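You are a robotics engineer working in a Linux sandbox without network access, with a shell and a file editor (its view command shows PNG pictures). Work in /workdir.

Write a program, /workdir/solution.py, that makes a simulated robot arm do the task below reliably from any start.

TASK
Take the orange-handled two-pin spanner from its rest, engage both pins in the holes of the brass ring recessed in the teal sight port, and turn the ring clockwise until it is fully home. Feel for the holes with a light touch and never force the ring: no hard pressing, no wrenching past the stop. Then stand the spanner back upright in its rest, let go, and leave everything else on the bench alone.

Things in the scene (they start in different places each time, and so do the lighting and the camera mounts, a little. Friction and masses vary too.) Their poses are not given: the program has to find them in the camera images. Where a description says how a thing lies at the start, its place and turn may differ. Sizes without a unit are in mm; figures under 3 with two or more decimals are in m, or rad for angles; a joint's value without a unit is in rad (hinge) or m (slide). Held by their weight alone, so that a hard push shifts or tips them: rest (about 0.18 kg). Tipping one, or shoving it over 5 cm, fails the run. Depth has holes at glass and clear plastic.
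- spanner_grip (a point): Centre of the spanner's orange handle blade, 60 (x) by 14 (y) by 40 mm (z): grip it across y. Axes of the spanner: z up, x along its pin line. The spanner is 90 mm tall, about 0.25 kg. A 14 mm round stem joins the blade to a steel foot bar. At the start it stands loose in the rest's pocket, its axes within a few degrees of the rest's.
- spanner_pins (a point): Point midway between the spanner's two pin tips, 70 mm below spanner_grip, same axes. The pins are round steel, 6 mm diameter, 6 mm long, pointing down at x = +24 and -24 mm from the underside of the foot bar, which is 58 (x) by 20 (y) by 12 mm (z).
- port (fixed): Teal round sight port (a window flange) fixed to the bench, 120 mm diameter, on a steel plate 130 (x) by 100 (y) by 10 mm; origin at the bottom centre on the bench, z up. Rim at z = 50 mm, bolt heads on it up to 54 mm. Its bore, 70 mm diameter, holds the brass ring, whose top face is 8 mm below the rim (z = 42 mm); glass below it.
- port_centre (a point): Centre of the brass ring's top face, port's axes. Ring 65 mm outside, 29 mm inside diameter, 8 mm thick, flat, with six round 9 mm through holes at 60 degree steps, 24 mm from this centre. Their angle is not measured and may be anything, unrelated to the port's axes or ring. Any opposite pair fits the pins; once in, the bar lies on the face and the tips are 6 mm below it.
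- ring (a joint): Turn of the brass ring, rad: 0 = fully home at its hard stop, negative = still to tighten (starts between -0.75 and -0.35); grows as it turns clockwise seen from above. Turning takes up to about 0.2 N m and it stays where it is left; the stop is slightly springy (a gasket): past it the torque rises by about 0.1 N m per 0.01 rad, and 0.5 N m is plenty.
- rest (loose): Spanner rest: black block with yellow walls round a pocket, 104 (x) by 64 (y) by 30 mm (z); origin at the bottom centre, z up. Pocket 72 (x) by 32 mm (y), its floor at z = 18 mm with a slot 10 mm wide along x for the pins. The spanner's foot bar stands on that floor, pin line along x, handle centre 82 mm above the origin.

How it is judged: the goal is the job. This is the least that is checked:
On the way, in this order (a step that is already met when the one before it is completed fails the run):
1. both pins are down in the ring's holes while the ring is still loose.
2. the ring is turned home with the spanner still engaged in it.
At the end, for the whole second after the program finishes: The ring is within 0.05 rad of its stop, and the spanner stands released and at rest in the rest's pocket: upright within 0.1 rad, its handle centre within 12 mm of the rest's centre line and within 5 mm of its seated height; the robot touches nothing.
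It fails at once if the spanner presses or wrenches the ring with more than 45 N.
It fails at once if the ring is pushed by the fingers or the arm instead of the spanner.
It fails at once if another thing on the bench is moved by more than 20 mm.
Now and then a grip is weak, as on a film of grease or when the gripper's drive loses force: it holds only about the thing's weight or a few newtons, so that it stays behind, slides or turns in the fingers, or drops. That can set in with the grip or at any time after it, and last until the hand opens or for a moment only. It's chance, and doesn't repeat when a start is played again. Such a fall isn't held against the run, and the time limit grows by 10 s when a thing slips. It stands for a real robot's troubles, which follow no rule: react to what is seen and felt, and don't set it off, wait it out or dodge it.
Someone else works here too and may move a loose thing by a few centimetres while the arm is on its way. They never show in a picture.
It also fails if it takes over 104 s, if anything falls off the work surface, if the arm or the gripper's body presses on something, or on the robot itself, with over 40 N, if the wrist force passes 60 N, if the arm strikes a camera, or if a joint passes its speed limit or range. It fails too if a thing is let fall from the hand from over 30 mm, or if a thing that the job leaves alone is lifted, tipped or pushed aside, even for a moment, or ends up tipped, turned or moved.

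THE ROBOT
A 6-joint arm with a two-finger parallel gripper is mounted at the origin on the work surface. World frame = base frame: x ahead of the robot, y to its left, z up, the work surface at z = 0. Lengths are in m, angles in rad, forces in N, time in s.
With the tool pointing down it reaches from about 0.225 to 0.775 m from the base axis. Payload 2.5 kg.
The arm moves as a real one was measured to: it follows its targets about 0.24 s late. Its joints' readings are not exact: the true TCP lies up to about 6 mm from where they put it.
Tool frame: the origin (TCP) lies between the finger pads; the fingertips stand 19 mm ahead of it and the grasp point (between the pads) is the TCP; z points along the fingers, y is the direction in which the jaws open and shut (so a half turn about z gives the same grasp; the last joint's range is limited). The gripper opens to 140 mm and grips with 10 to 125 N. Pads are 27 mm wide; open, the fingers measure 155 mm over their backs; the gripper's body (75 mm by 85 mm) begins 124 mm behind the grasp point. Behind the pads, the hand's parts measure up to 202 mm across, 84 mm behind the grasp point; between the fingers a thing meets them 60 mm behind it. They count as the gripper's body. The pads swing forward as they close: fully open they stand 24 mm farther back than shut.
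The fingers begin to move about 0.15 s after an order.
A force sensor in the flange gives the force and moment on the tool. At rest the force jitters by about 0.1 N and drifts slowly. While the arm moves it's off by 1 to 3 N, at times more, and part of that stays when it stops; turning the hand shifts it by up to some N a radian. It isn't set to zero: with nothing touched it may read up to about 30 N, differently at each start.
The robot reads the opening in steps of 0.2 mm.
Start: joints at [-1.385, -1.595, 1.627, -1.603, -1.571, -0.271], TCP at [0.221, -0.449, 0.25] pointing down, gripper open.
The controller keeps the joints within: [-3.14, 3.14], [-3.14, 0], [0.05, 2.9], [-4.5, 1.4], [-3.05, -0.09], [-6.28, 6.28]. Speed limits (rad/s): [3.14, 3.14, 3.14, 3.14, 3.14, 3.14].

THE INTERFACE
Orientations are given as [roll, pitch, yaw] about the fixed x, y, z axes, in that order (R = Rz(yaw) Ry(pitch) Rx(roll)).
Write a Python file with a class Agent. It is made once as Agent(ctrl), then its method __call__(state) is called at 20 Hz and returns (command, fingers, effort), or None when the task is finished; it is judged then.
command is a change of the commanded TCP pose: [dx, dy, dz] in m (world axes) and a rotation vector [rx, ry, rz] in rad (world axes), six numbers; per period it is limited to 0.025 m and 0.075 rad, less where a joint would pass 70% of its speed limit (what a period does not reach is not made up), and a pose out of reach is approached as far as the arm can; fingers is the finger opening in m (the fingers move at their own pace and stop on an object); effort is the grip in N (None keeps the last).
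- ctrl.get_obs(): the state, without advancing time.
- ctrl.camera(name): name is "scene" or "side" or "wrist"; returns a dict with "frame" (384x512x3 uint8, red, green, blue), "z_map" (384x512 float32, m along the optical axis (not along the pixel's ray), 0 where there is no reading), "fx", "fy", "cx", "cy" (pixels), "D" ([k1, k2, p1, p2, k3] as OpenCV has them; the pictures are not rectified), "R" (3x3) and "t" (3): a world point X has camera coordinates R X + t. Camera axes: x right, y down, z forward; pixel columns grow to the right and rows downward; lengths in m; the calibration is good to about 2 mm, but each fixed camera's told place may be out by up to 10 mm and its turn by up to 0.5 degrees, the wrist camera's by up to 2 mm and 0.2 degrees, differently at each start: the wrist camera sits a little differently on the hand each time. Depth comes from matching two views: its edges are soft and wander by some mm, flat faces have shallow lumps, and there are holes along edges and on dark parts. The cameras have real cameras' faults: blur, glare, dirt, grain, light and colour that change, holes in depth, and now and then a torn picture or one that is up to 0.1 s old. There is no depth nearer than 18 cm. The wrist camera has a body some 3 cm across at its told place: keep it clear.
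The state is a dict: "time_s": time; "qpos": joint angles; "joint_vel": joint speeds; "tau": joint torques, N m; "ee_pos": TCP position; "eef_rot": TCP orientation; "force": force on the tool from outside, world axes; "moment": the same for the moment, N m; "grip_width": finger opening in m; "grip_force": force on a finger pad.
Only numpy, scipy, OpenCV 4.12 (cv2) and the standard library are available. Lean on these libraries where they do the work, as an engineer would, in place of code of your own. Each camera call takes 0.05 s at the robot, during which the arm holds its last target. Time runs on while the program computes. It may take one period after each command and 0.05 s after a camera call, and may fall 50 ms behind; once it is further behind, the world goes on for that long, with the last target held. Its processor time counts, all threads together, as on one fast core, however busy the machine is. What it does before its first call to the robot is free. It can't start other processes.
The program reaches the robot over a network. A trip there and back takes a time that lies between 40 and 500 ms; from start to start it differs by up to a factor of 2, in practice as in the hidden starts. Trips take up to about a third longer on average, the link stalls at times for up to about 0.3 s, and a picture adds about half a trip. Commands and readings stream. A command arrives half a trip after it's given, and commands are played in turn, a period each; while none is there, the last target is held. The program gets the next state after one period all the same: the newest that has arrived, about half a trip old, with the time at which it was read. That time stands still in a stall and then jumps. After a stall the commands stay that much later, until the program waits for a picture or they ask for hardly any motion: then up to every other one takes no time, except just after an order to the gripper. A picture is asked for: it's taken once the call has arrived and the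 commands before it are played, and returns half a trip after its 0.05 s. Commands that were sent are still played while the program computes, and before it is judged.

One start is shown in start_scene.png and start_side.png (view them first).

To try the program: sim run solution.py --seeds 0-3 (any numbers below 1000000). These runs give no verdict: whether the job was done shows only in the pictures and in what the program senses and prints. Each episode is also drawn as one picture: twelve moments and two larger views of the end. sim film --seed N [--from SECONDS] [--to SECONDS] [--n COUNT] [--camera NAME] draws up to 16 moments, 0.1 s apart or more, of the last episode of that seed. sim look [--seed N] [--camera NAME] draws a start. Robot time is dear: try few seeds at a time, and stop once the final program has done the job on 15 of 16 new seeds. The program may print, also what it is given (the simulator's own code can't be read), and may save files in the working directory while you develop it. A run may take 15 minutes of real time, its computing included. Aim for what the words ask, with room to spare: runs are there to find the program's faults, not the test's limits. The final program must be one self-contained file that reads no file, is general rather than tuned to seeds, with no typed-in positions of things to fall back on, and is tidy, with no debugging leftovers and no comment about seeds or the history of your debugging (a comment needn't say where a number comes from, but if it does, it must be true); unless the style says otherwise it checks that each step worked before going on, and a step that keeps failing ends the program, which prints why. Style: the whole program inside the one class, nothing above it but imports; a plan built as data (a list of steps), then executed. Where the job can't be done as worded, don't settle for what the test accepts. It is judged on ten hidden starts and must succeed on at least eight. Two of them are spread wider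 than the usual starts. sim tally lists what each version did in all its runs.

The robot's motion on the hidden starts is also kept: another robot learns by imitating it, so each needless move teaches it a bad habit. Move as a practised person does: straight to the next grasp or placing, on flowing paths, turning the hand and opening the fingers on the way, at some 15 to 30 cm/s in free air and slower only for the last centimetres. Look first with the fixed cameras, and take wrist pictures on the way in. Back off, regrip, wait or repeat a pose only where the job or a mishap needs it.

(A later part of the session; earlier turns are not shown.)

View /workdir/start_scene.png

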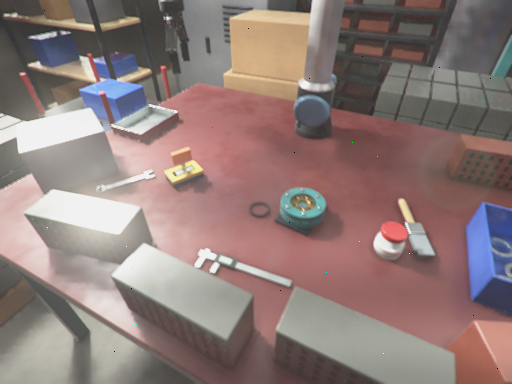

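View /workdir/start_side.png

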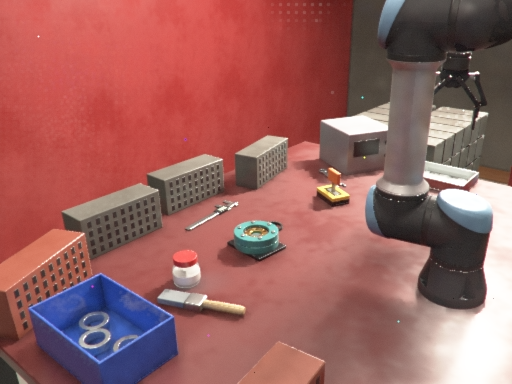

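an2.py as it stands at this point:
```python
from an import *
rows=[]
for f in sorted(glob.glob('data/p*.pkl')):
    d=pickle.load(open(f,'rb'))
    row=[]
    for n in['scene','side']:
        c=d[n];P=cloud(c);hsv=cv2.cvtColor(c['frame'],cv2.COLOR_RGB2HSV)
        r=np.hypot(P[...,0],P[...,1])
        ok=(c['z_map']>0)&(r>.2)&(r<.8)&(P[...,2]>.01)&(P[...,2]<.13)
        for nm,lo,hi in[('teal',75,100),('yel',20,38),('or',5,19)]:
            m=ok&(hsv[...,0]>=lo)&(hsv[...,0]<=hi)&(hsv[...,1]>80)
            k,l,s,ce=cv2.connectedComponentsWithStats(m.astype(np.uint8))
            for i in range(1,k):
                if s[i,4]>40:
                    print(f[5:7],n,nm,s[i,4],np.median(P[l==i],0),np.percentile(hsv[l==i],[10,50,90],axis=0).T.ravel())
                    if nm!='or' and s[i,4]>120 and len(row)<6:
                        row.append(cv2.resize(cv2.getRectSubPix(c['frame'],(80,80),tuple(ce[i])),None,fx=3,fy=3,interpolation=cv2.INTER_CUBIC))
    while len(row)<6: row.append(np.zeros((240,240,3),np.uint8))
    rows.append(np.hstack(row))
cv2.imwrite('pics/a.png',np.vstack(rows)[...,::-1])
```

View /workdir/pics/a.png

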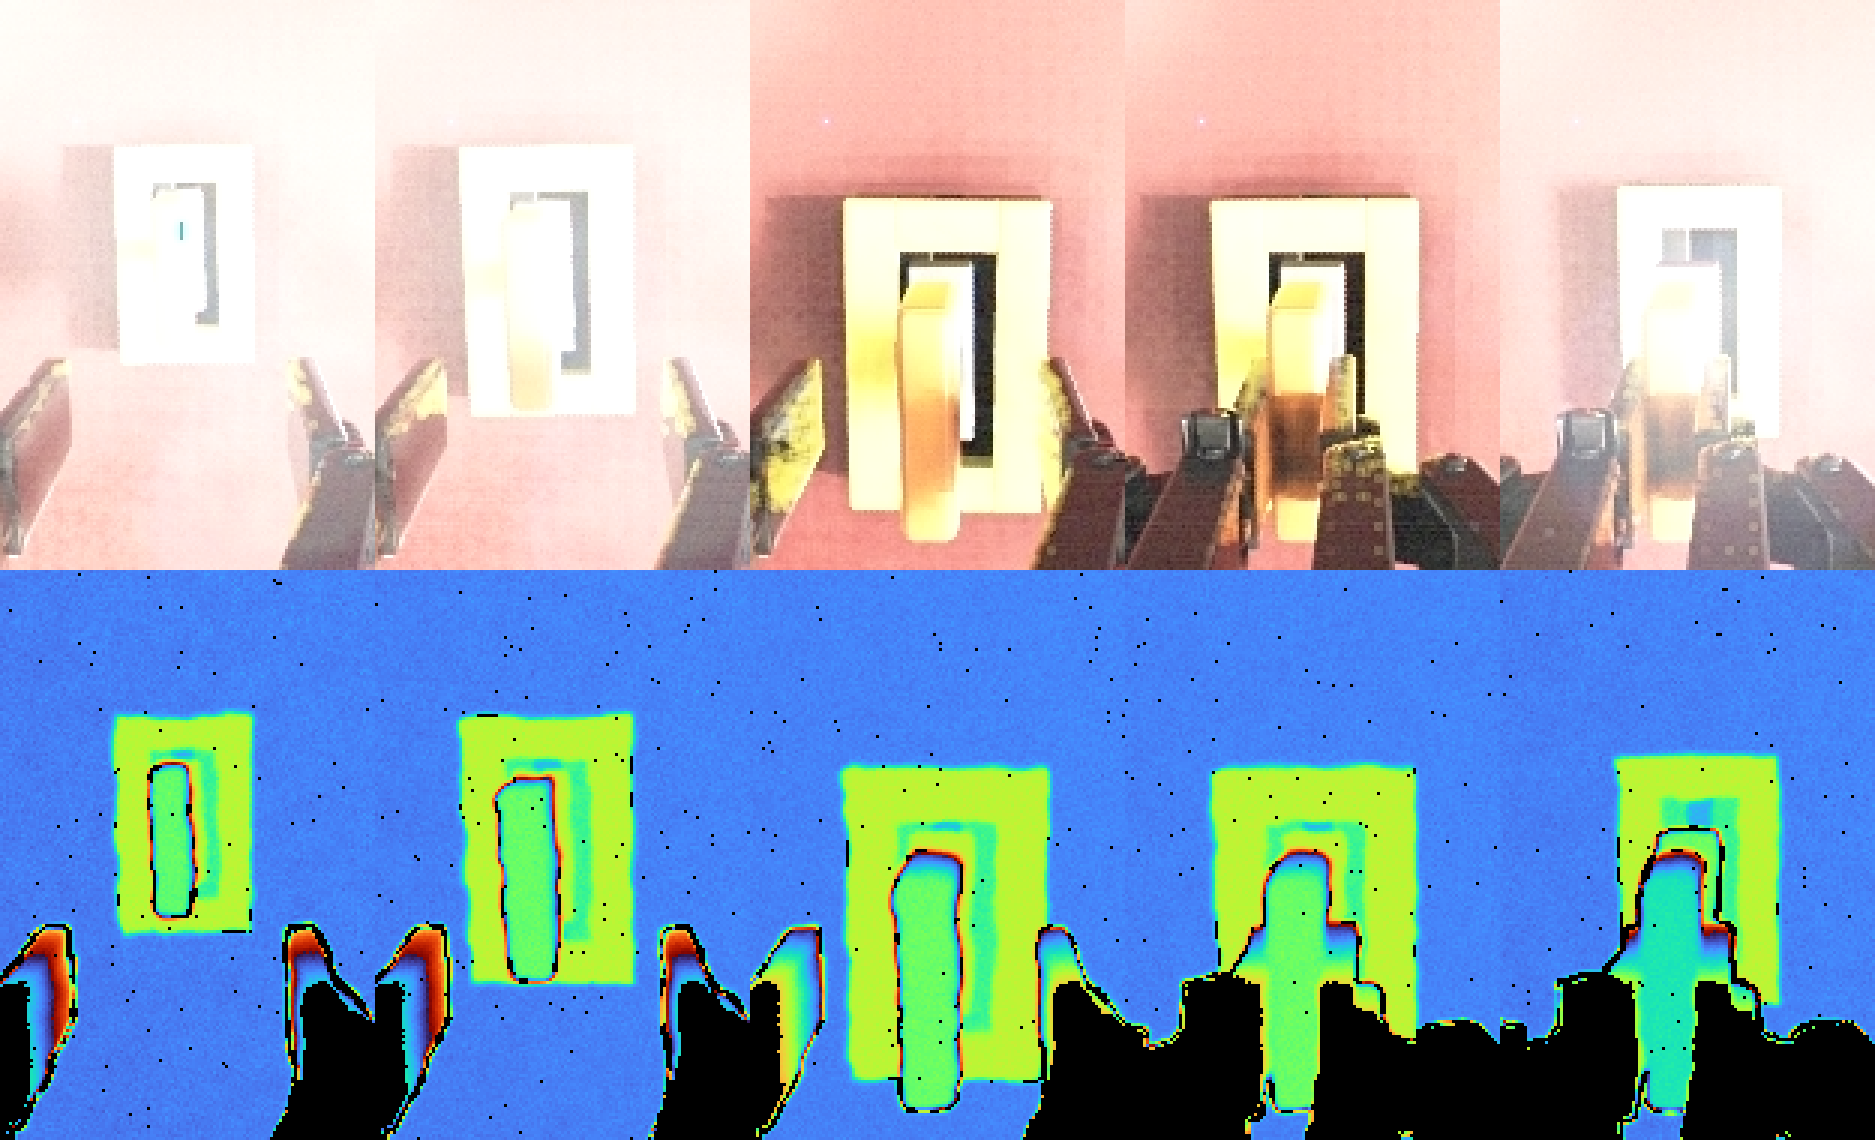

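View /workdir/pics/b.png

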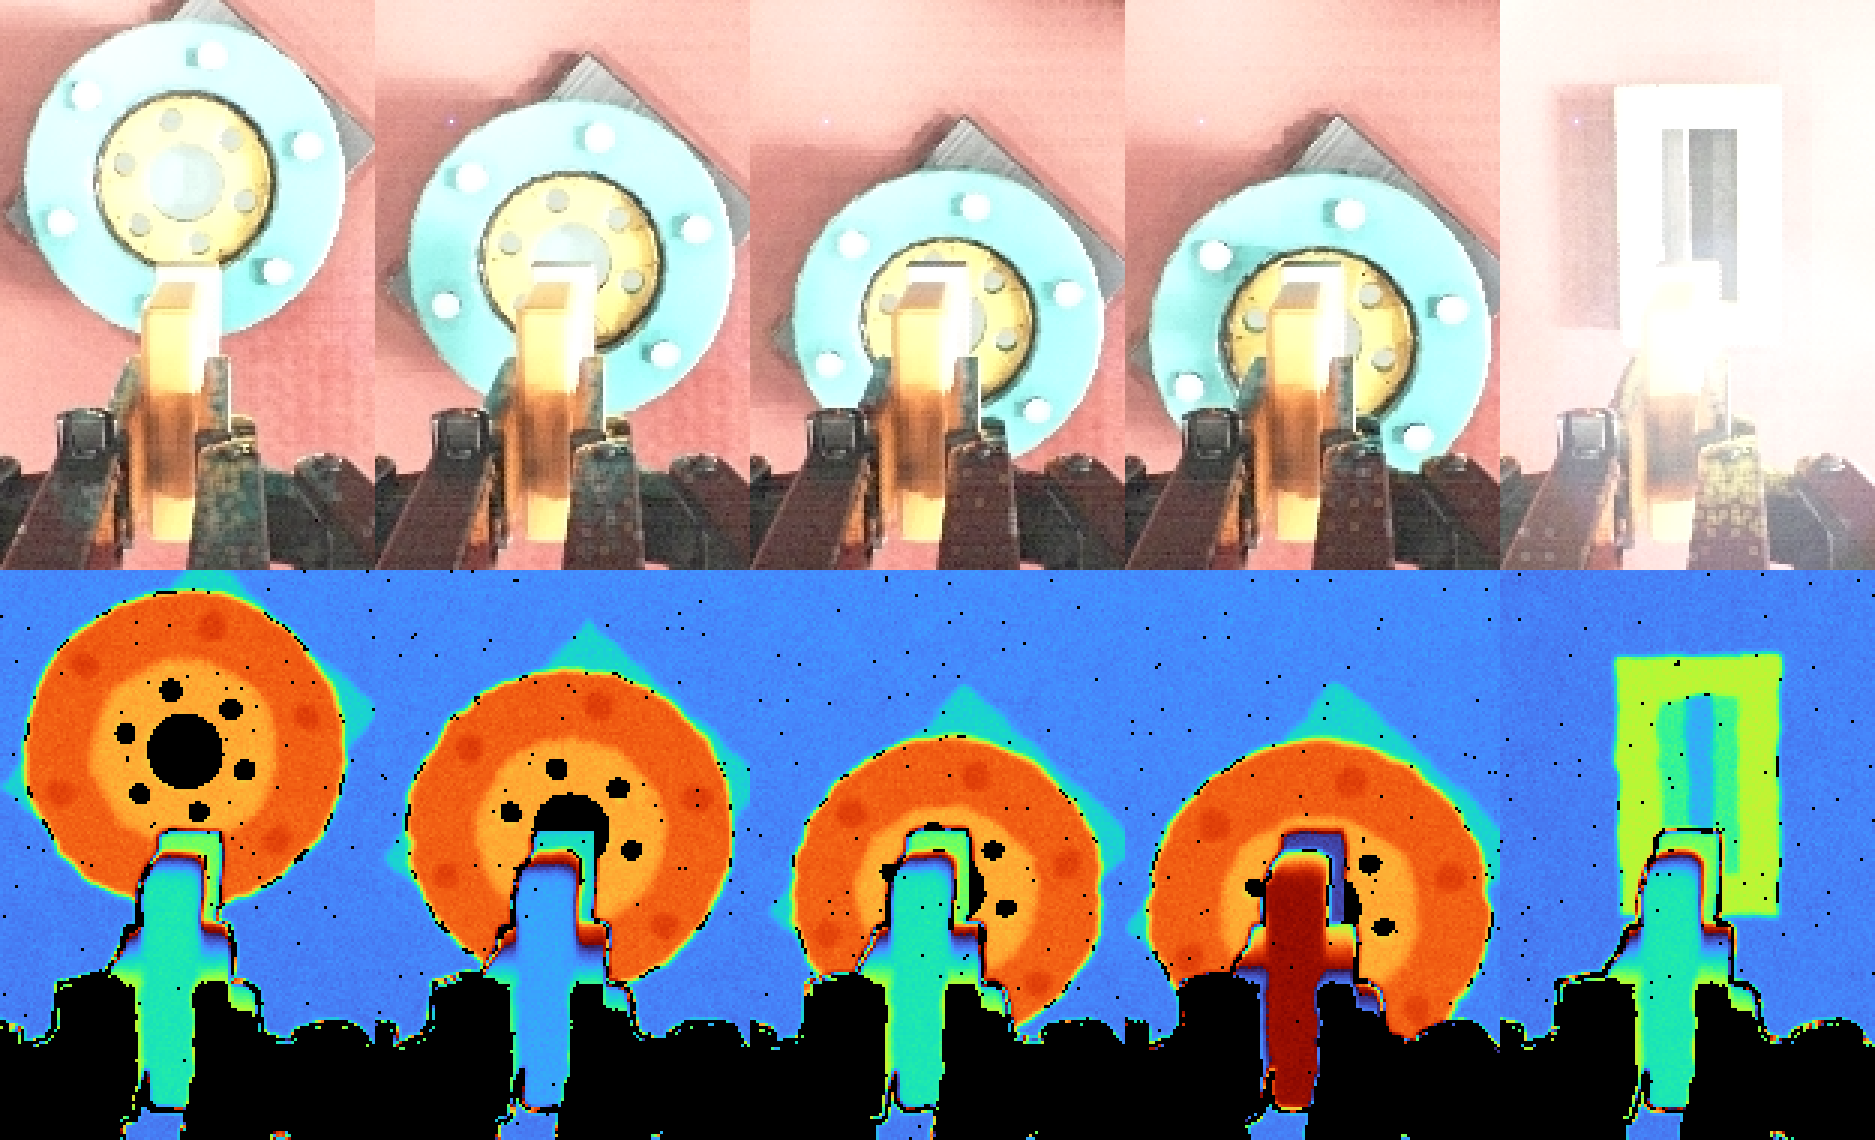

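```bash
cd /workdir; cat > per.py <<'E'
import cv2, numpy as np
from types import SimpleNamespace
from scipy.optimize import least_squares
from scipy.spatial.transform import Rotation
class P:
    @staticmethod
    def pose(position=(0, 0, 0), yaw=0.0, pitch=0.0, roll=0.0):
        pose = np.eye(4)
        pose[:3, :3] = Rotation.from_euler("xyz", [roll, pitch, yaw]).as_matrix()
        pose[:3, 3] = position
        return pose
    @staticmethod
    def box(points, half):
        gap = np.abs(points) - half
        return np.linalg.norm(np.maximum(gap, 0), axis=-1) + np.minimum(gap.max(axis=-1), 0)
    def rest_outline(self, xy):
        return np.maximum(self.box(xy, (0.052, 0.032)), -self.box(xy, (0.036, 0.016)))
    def handle_outline(self, xy):
        return self.box(xy, (0.028, 0.005))-.002
    def rim_outline(self, xy):
        return np.abs(np.linalg.norm(xy, axis=-1) - 0.0475) - 0.0125
    def ring_outline(self, xy):
        z = xy[..., 0] + 1j * xy[..., 1]
        hole = 0.024 * np.exp(1j * np.pi / 3 * np.round(np.angle(z) / (np.pi / 3)))
        return np.maximum(0.0145 - np.abs(z), 0.0045 - np.abs(z - hole))
    def view(self, shot):
        K = np.array([[shot["fx"], 0, shot["cx"]], [0, shot["fy"], shot["cy"]], [0, 0, 1]])
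        depth = cv2.medianBlur(shot["z_map"], 3)
        rows, cols = np.mgrid[0:384:4, 0:512:4].reshape(2, -1)
        rays = cv2.undistortPointsIter(np.c_[cols, rows].astype(float)[:, None], K, shot["D"], None, None, (3, 20, 1e-4))[:, 0]
        z = depth[rows, cols]
        eye=np.eye(4); eye[:3,:3]=shot['R'].T; eye[:3,3]=-shot['R'].T@shot['t']
        cloud = (np.c_[rays * z[:, None], z][z > 0] - shot["t"]) @ shot["R"]
        return SimpleNamespace(K=K,D=shot['D'],depth=depth,eye=eye,cloud=cloud,frame=shot['frame'])
    def bench(self, view, centre, radius):
        pts = view.cloud[(np.linalg.norm(view.cloud[:, :2] - centre, axis=1) < radius) & (np.abs(view.cloud[:, 2]) < 0.035)]
        A = np.c_[pts[:, :2] - centre, np.ones(len(pts))]
        plane = np.array([0, 0, np.median(pts[:, 2])])
        for band in (0.012, 0.006, 0.003):
            near = np.abs(A @ plane - pts[:, 2]) < band
            plane = np.linalg.lstsq(A[near], pts[near, 2], rcond=None)[0]
        return self.pose([*centre, plane[2]], pitch=-plane[0], roll=plane[1])
    def relief(self, view, frame, half, step):
        n = int(round(half / step)); ticks=np.arange(-n,n+1)*step
        in_cam = np.linalg.inv(view.eye) @ frame
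        H = in_cam[:3, [0, 1, 3]] @ np.array([[step, 0, -n * step], [0, step, -n * step], [0, 0, 1]])
        maps = cv2.initUndistortRectifyMap(view.K, view.D, np.linalg.inv(H), np.eye(3), (2 * n + 1,) * 2, cv2.CV_32FC1)
        seen = cv2.remap((view.depth > 0).astype(np.float32), *maps, cv2.INTER_LINEAR)
        depth = cv2.remap(view.depth, *maps, cv2.INTER_LINEAR) / np.maximum(seen, 1e-3)
        xy=np.stack(np.meshgrid(ticks,ticks),-1)
        flat = xy @ in_cam[2, :2] + in_cam[2, 3]
        rise = np.linalg.inv(in_cam)[2, 3] * (1 - depth / flat)
        return xy, np.where((seen > 0.5)&(flat>.05), rise, np.nan)
    def face(self, view, frame, half, step, tol, glass):
        xy, rise = self.relief(view, frame, half, step)
        k=np.ones((max(1,int(.003/step))|1,)*2,np.uint8)
        on = cv2.morphologyEx((np.abs(rise) < tol).astype(np.uint8), cv2.MORPH_OPEN, k) > 0
        off = np.isnan(rise) if glass else rise <= -tol
        return xy, on, off, rise
    def match(self, view, frame, outline, size, reach, angles, step, tol, glass=False):
        xy, on, off, _ = self.face(view, frame, reach + size, step, tol, glass)
        signs = on.astype(np.float32) - off
        n=int(round(size/step)); mid=len(xy)//2
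        patch = xy[mid-n:mid+n+1, mid-n:mid+n+1]
        best = (-1,)
        for a in angles:
            d = outline(patch @ self.pose(yaw=a)[:2, :2])
            inside, band = d < 0, (d >= 0) & (d < 0.008)
            if glass: inside&=np.linalg.norm(patch,axis=-1)<.0325
            template = (inside / inside.sum() - band / band.sum()).astype(np.float32) / 2
            _, score, _, (u, v) = cv2.minMaxLoc(cv2.matchTemplate(signs, template, cv2.TM_CCORR))
            if score > best[0]: best = (score, xy[v + n, u + n], a)
        return frame @ self.pose([*best[1], 0], best[2]), best[0]
    def refine(self, view, frame, outline, size, tol, glass=False):
        xy, on, off, rise = self.face(view, frame, size, 0.0005, tol, glass)
        edge = xy[on & (cv2.dilate(off.astype(np.uint8), np.ones((3, 3))) > 0)]
        def misfit(p, pts):
            c,s=np.cos(p[2]*.02),np.sin(p[2]*.02)
            return np.r_[1000*outline((pts - p[:2]/1000) @ np.array([[c,-s],[s,c]])) - p[3], p[3], .1*p[2]]
        p=np.zeros(4)
        for gate in (4,2):
            pts = edge[np.abs(misfit(p, edge)[:-2]) < gate]
            if len(pts)<20: return frame,0,0,0
            p = least_squares(misfit, p, args=(pts,), loss="soft_l1", f_scale=0.5, xtol=1e-3,ftol=1e-4).x
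        dz=np.median(rise[on&(outline(xy)<-.002)])
        return frame @ self.pose([*p[:2]/1000, dz], p[2]*.02), len(pts), np.std(misfit(p,pts)),p[3]
E
cat > t1.py <<'E'
from per import *
import pickle,glob,time
np.set_printoptions(precision=2,suppress=True)
p=P()
def sh(T): return np.r_[T[:3,3]*1000,np.degrees(np.arctan2(T[1,0],T[0,0]))]
for f in sorted(glob.glob('data/p*.pkl')):
    d=pickle.load(open(f,'rb'))
    for n in ['scene','side']:
        t=time.time();v=p.view(d[n]);B=p.bench(v,np.array([.4,0]),.45)
        r=p.match(v,B@p.pose([0,0,.03]),p.rest_outline,.072,.5,np.arange(0,np.pi,.17),.004,.007)
        q=p.match(v,B@p.pose([0,0,.05]),p.rim_outline,.072,.5,[0],.004,.007)
        print(f,n,sh(r[0]),'%.2f'%r[1],sh(q[0]),'%.2f'%q[1],time.time()-t)
log,pics=pickle.load(open('data/ex0.pkl','rb'))
for i,c in enumerate(pics[1:],1):
    t=time.time();v=p.view(c);tcp=c['cmd'][:3];B=p.bench(v,tcp[:2],.2);L=p.pose([*tcp[:2],B[2,3]])
    print(i,'tilt',np.degrees(B[:2,2]),B[2,3])
    if tcp[1]<0:
        r,s=p.match(v,L@p.pose([0,0,.03]),p.rest_outline,.072,.07,np.arange(0,np.pi,.1),.002,.006)
        r,*o=p.refine(v,r,p.rest_outline,.07,.006);print('  rest',sh(r),'%.2f'%s,np.array(o))
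    else:
        r,s=p.match(v,L@p.pose([0,0,.05]),p.rim_outline,.072,.07,[0],.002,.004)
        r,*o=p.refine(v,r,p.rim_outline,.07,.004);print('  rim',sh(r),'%.2f'%s,np.array(o))
        r,s=p.match(v,r@p.pose([0,0,-.012]),p.ring_outline,.033,.002,np.arange(0,np.pi/3,.05),.001,.008,True)
        r,*o=p.refine(v,r,p.ring_outline,.033,.008,True);print('  ring',sh(r),'%.2f'%s,np.array(o))
    T=p.pose(c['st']['ee_pos'],c['st']['eef_rot'][2])
    held=5<=i<=13
    for tol in(.004,.008,.015):
        r,s=p.match(v,T@p.pose([0,0,.018]) if held else L@p.pose([0,0,.102]),p.handle_outline,.04,.07,np.arange(-1.5,1.6,.1),.002,tol)
        r,*o=p.refine(v,r,p.handle_outline,.04,tol);print('  handle',sh(r),sh(np.linalg.inv(T)@r),'%.2f'%s,np.array(o),'%.2f'%(time.time()-t))
E
OMP_NUM_THREADS=1 python3 t1.py
```

```text
data/p0_1144.pkl scene [519.91 100.08  28.42 165.58] 0.44 [ 543.86 -243.86   49.46    0.  ] 0.54 0.1713242530822754
data/p0_1144.pkl side [507.9  104.2   37.04 155.84] 0.45 [ 527.82 -235.65   59.45    0.  ] 0.36 0.22107410430908203
data/p1_1141.pkl scene [611.94 251.85  26.84 175.33] 0.55 [ 411.9  -172.24   44.41    0.  ] 0.57 0.17044973373413086
data/p1_1141.pkl side [596.12 252.    24.09 175.33] 0.35 [ 384.2  -168.     44.98    0.  ] 0.44 0.15037846565246582
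data/p2_1142.pkl scene [ 579.98 -164.25   19.05  155.85] 0.48 [527.96 247.56  42.54  -0.  ] 0.67 0.11304473876953125
data/p2_1142.pkl side [ 587.77 -152.08   29.17  155.84] 0.42 [527.61 255.87  49.78   0.  ] 0.50 0.13421130180358887
data/p3_1139.pkl scene [ 580.17 -172.18   37.92    9.74] 0.45 [648.3  251.69  60.1   -0.  ] 0.70 0.14577269554138184
data/p3_1139.pkl side [ 580.2  -164.07   13.57   19.48] 0.40 [636.35 259.89  34.15   0.  ] 0.54 0.09679317474365234
1 tilt [-0.18  0.23] 0.0025807872369328446
  rest [ 581.95 -173.11   32.61   13.72] 0.74 [946.     0.73  -1.08]
  handle [ 585.01 -171.16  104.61   16.71] [  23.06   11.56 -115.65    4.05] 0.83 [257.     0.49  -1.34] 0.58
  handle [ 585.2  -171.14  104.6    16.69] [  23.24   11.54 -115.66    4.02] 0.88 [264.     0.61  -0.8 ] 0.63
  handle [ 585.09 -171.26  104.6    16.48] [  23.11   11.45 -115.66    3.82] 0.90 [246.     0.61  -0.27] 0.69
2 tilt [-0.18  0.22] 0.002608546398283806
  rest [ 582.01 -172.94   32.62   13.61] 0.74 [961.     0.74  -1.05]
  handle [ 584.8  -171.07  104.6    14.9 ] [  19.46    9.81 -115.4     1.55] 0.82 [272.     0.67  -1.24] 0.52
  handle [ 584.81 -171.21  104.6    14.74] [  19.43    9.67 -115.4     1.39] 0.86 [254.     0.66  -0.78] 0.57
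  handle [ 584.86 -171.25  104.6    15.3 ] [  19.48    9.62 -115.4     1.95] 0.87 [241.     0.64  -0.27] 0.63
3 tilt [-0.18  0.23] 0.002881750863034279
  rest [ 582.29 -173.32   32.9    13.98] 0.71 [925.     0.73  -0.86]
  handle [ 584.77 -171.35  105.07   15.61] [ 19.36   9.54 -35.05   2.26] 0.87 [268.     0.54  -1.05] 0.57
  handle [ 584.79 -171.44  105.07   15.68] [ 19.36   9.45 -35.05   2.32] 0.90 [261.     0.6   -0.62] 0.64
  handle [ 585.04 -171.55  105.07   15.73] [ 19.58   9.29 -35.05   2.38] 0.89 [277.     0.63  -0.14] 0.69
4 tilt [-0.18  0.22] 0.0031001035616964553
  rest [ 582.69 -173.42   33.22   14.15] 0.66 [797.     0.64  -0.53]
  handle [ 585.67 -171.11  105.28   15.43] [ 3.65 -0.82 18.24  0.54] 0.83 [261.     0.41  -1.37] 0.60
  handle [ 586.09 -171.04  105.28   15.33] [ 4.07 -0.86 18.25  0.45] 0.87 [263.     0.42  -0.94] 0.66
  handle [ 586.56 -170.99  105.28   15.25] [ 4.54 -0.92 18.25  0.37] 0.90 [267.     0.5   -0.52] 0.72
5 tilt [-0.19  0.22] 0.003091337712489429
  rest [ 582.24 -171.94   33.24   15.29] 0.48 [653.     0.55  -0.43]
  handle [ 585.32 -169.81  105.32   15.51] [ 3.61  0.6  18.24  0.63] 0.58 [135.     0.54  -1.1 ] 0.58
  handle [ 585.74 -169.58  105.26   15.11] [ 4.07  0.72 18.17  0.23] 0.62 [141.     0.59  -0.67] 0.67
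  handle [ 585.82 -168.1   105.26   10.39] [ 4.53  2.13 18.17 -4.49] 0.62 [131.     0.64  -0.19] 0.77
6 tilt [-0.2   0.22] 0.0028937095533774345
  rest [ 581.97 -171.93   33.08   15.24] 0.56 [742.     0.63  -0.49]
  handle [ 585.24 -169.63  177.74   15.85] [ 3.75  0.6  18.12  0.97] 0.58 [125.     0.46  -1.12] 0.59
  handle [ 585.55 -169.77  177.74   16.38] [ 4.01  0.38 18.12  1.5 ] 0.60 [123.     0.53  -0.62] 0.71
  handle [ 586.06 -169.52  177.72   16.97] [ 4.57  0.5  18.1   2.09] 0.59 [113.     0.48   0.03] 0.87
7 tilt [-0.39 -0.08] 0.0031283428302834333
  rim [644.73 257.55  53.74  -0.  ] 0.78 [1158.      1.     -1.08]
  ring [645.39 257.91  45.68  27.46] 0.89 [671.     0.41  -0.19]
  handle [596.83 241.62 177.79  14.93] [ 3.53  0.69 18.15  0.05] 0.59 [114.     0.52  -1.02] 0.29
  handle [597.07 241.99 177.79  14.28] [ 3.86  0.98 18.15 -0.6 ] 0.62 [93.    0.61 -0.49] 0.35
  handle [597.76 242.08 177.79  15.58] [ 4.55  0.89 18.15  0.7 ] 0.61 [84.    0.6   0.12] 0.40
8 tilt [-0.4  -0.08] 0.0033308451002895183
  rim [644.91 257.82  53.74  -0.  ] 0.74 [1112.      0.98   -1.07]
  ring [645.59 257.63  45.76  27.43] 0.63 [453.     0.45  -0.05]
  handle [624.37 253.03 167.82  15.34] [ 3.36  0.4  18.18  0.46] 0.58 [115.     0.52  -0.9 ] 0.27
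  handle [624.78 253.36 167.82  15.25] [ 3.84  0.6  18.18  0.37] 0.62 [113.     0.49  -0.54] 0.32
  handle [625.49 253.63 167.82  15.17] [ 4.6   0.69 18.19  0.28] 0.62 [97.    0.54 -0.11] 0.38
9 tilt [-0.4  -0.07] 0.0034224475364218556
  rim [644.96 257.58  53.78   0.  ] 0.67 [1071.      0.96   -0.91]
  ring [645.55 257.03  45.77  27.58] 0.34 [227.     0.41   0.15]
  handle [648.68 259.81 177.64  15.05] [ 3.58  0.69 18.07  0.17] 0.58 [121.     0.43  -0.88] 0.29
  handle [648.85 259.6  177.64  15.36] [ 3.68  0.45 18.07  0.48] 0.61 [99.    0.53 -0.35] 0.35
  handle [649.65 259.72 177.63  15.42] [ 4.48  0.36 18.06  0.54] 0.60 [100.     0.54   0.06] 0.42
10 tilt [-0.41 -0.07] 0.003517514800273386
  rim [644.82 257.49  53.88  -0.  ] 0.62 [966.     0.82  -0.79]
  ring [645.64 257.25  45.88  27.34] 0.31 [193.     0.48   0.34]
  handle [648.68 260.06 147.92  14.34] [ 3.61  0.93 18.24 -0.54] 0.57 [110.     0.44  -0.87] 0.28
  handle [649.15 259.85 147.92  15.44] [ 4.    0.6  18.25  0.56] 0.62 [106.     0.47  -0.42] 0.34
  handle [649.59 260.39 147.92  13.82] [ 4.56  1.01 18.25 -1.06] 0.60 [110.     0.63   0.08] 0.41
11 tilt [-0.39 -0.07] 0.003395002820751721
  rim [644.73 257.62  53.79  -0.  ] 0.59 [923.     0.76  -0.83]
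  ring [645.53 257.2   45.82  27.22] 0.29 [208.     0.5    0.25]
  handle [649.11 259.92 135.54  14.39] [ 3.54  0.7  18.26 -0.5 ] 0.57 [141.     0.61  -0.96] 0.30
  handle [649.53 260.06 135.55  14.25] [ 3.98  0.73 18.27 -0.63] 0.59 [133.     0.59  -0.61] 0.38
  handle [649.9  261.7  135.49   9.62] [ 4.76  2.22 18.2  -5.27] 0.60 [117.     0.6   -0.29] 0.45
12 tilt [-0.17  0.24] 0.0027273364203402885
  rest [ 581.72 -171.79   32.86   15.32] 0.74 [974.     0.68  -0.65]
  handle [ 546.35 -179.2   177.93   13.06] [ 3.68  1.31 18.24 -1.82] 0.58 [128.     0.57  -1.16] 0.52
  handle [ 546.85 -179.23  177.93   13.46] [ 4.16  1.15 18.24 -1.42] 0.60 [128.     0.63  -0.8 ] 0.57
  handle [ 546.98 -178.29  177.93   10.57] [ 4.53  2.02 18.24 -4.31] 0.58 [132.     0.77  -0.3 ] 0.63
13 tilt [-0.19  0.23] 0.0030223516219283555
  rest [ 582.34 -171.94   33.16   14.71] 0.54 [709.     0.55  -0.6 ]
  handle [ 584.55 -169.76  148.09   15.95] [ 3.15  0.65 18.35  1.06] 0.58 [125.     0.61  -0.84] 0.53
  handle [ 584.89 -169.78  148.03   15.83] [ 3.48  0.53 18.29  0.95] 0.60 [129.     0.63  -0.46] 0.59
  handle [ 585.55 -167.64  148.03    9.79] [ 4.67  2.44 18.29 -5.09] 0.60 [124.     0.67  -0.3 ] 0.65
14 tilt [-0.19  0.22] 0.002826142070410473
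  rest [ 582.31 -171.92   32.88   15.31] 0.70 [910.     0.71  -0.56]
  handle [ 585.84 -170.13  105.02   14.53] [  4.05   0.09 -54.87  -0.35] 0.82 [241.     0.63  -1.32] 0.51
  handle [ 586.11 -170.07  105.04   14.7 ] [  4.33   0.09 -54.84  -0.19] 0.84 [233.     0.7   -0.91] 0.56
  handle [ 586.68 -169.92  105.04   14.9 ] [  4.92   0.09 -54.85   0.02] 0.84 [218.     0.65  -0.48] 0.62
```

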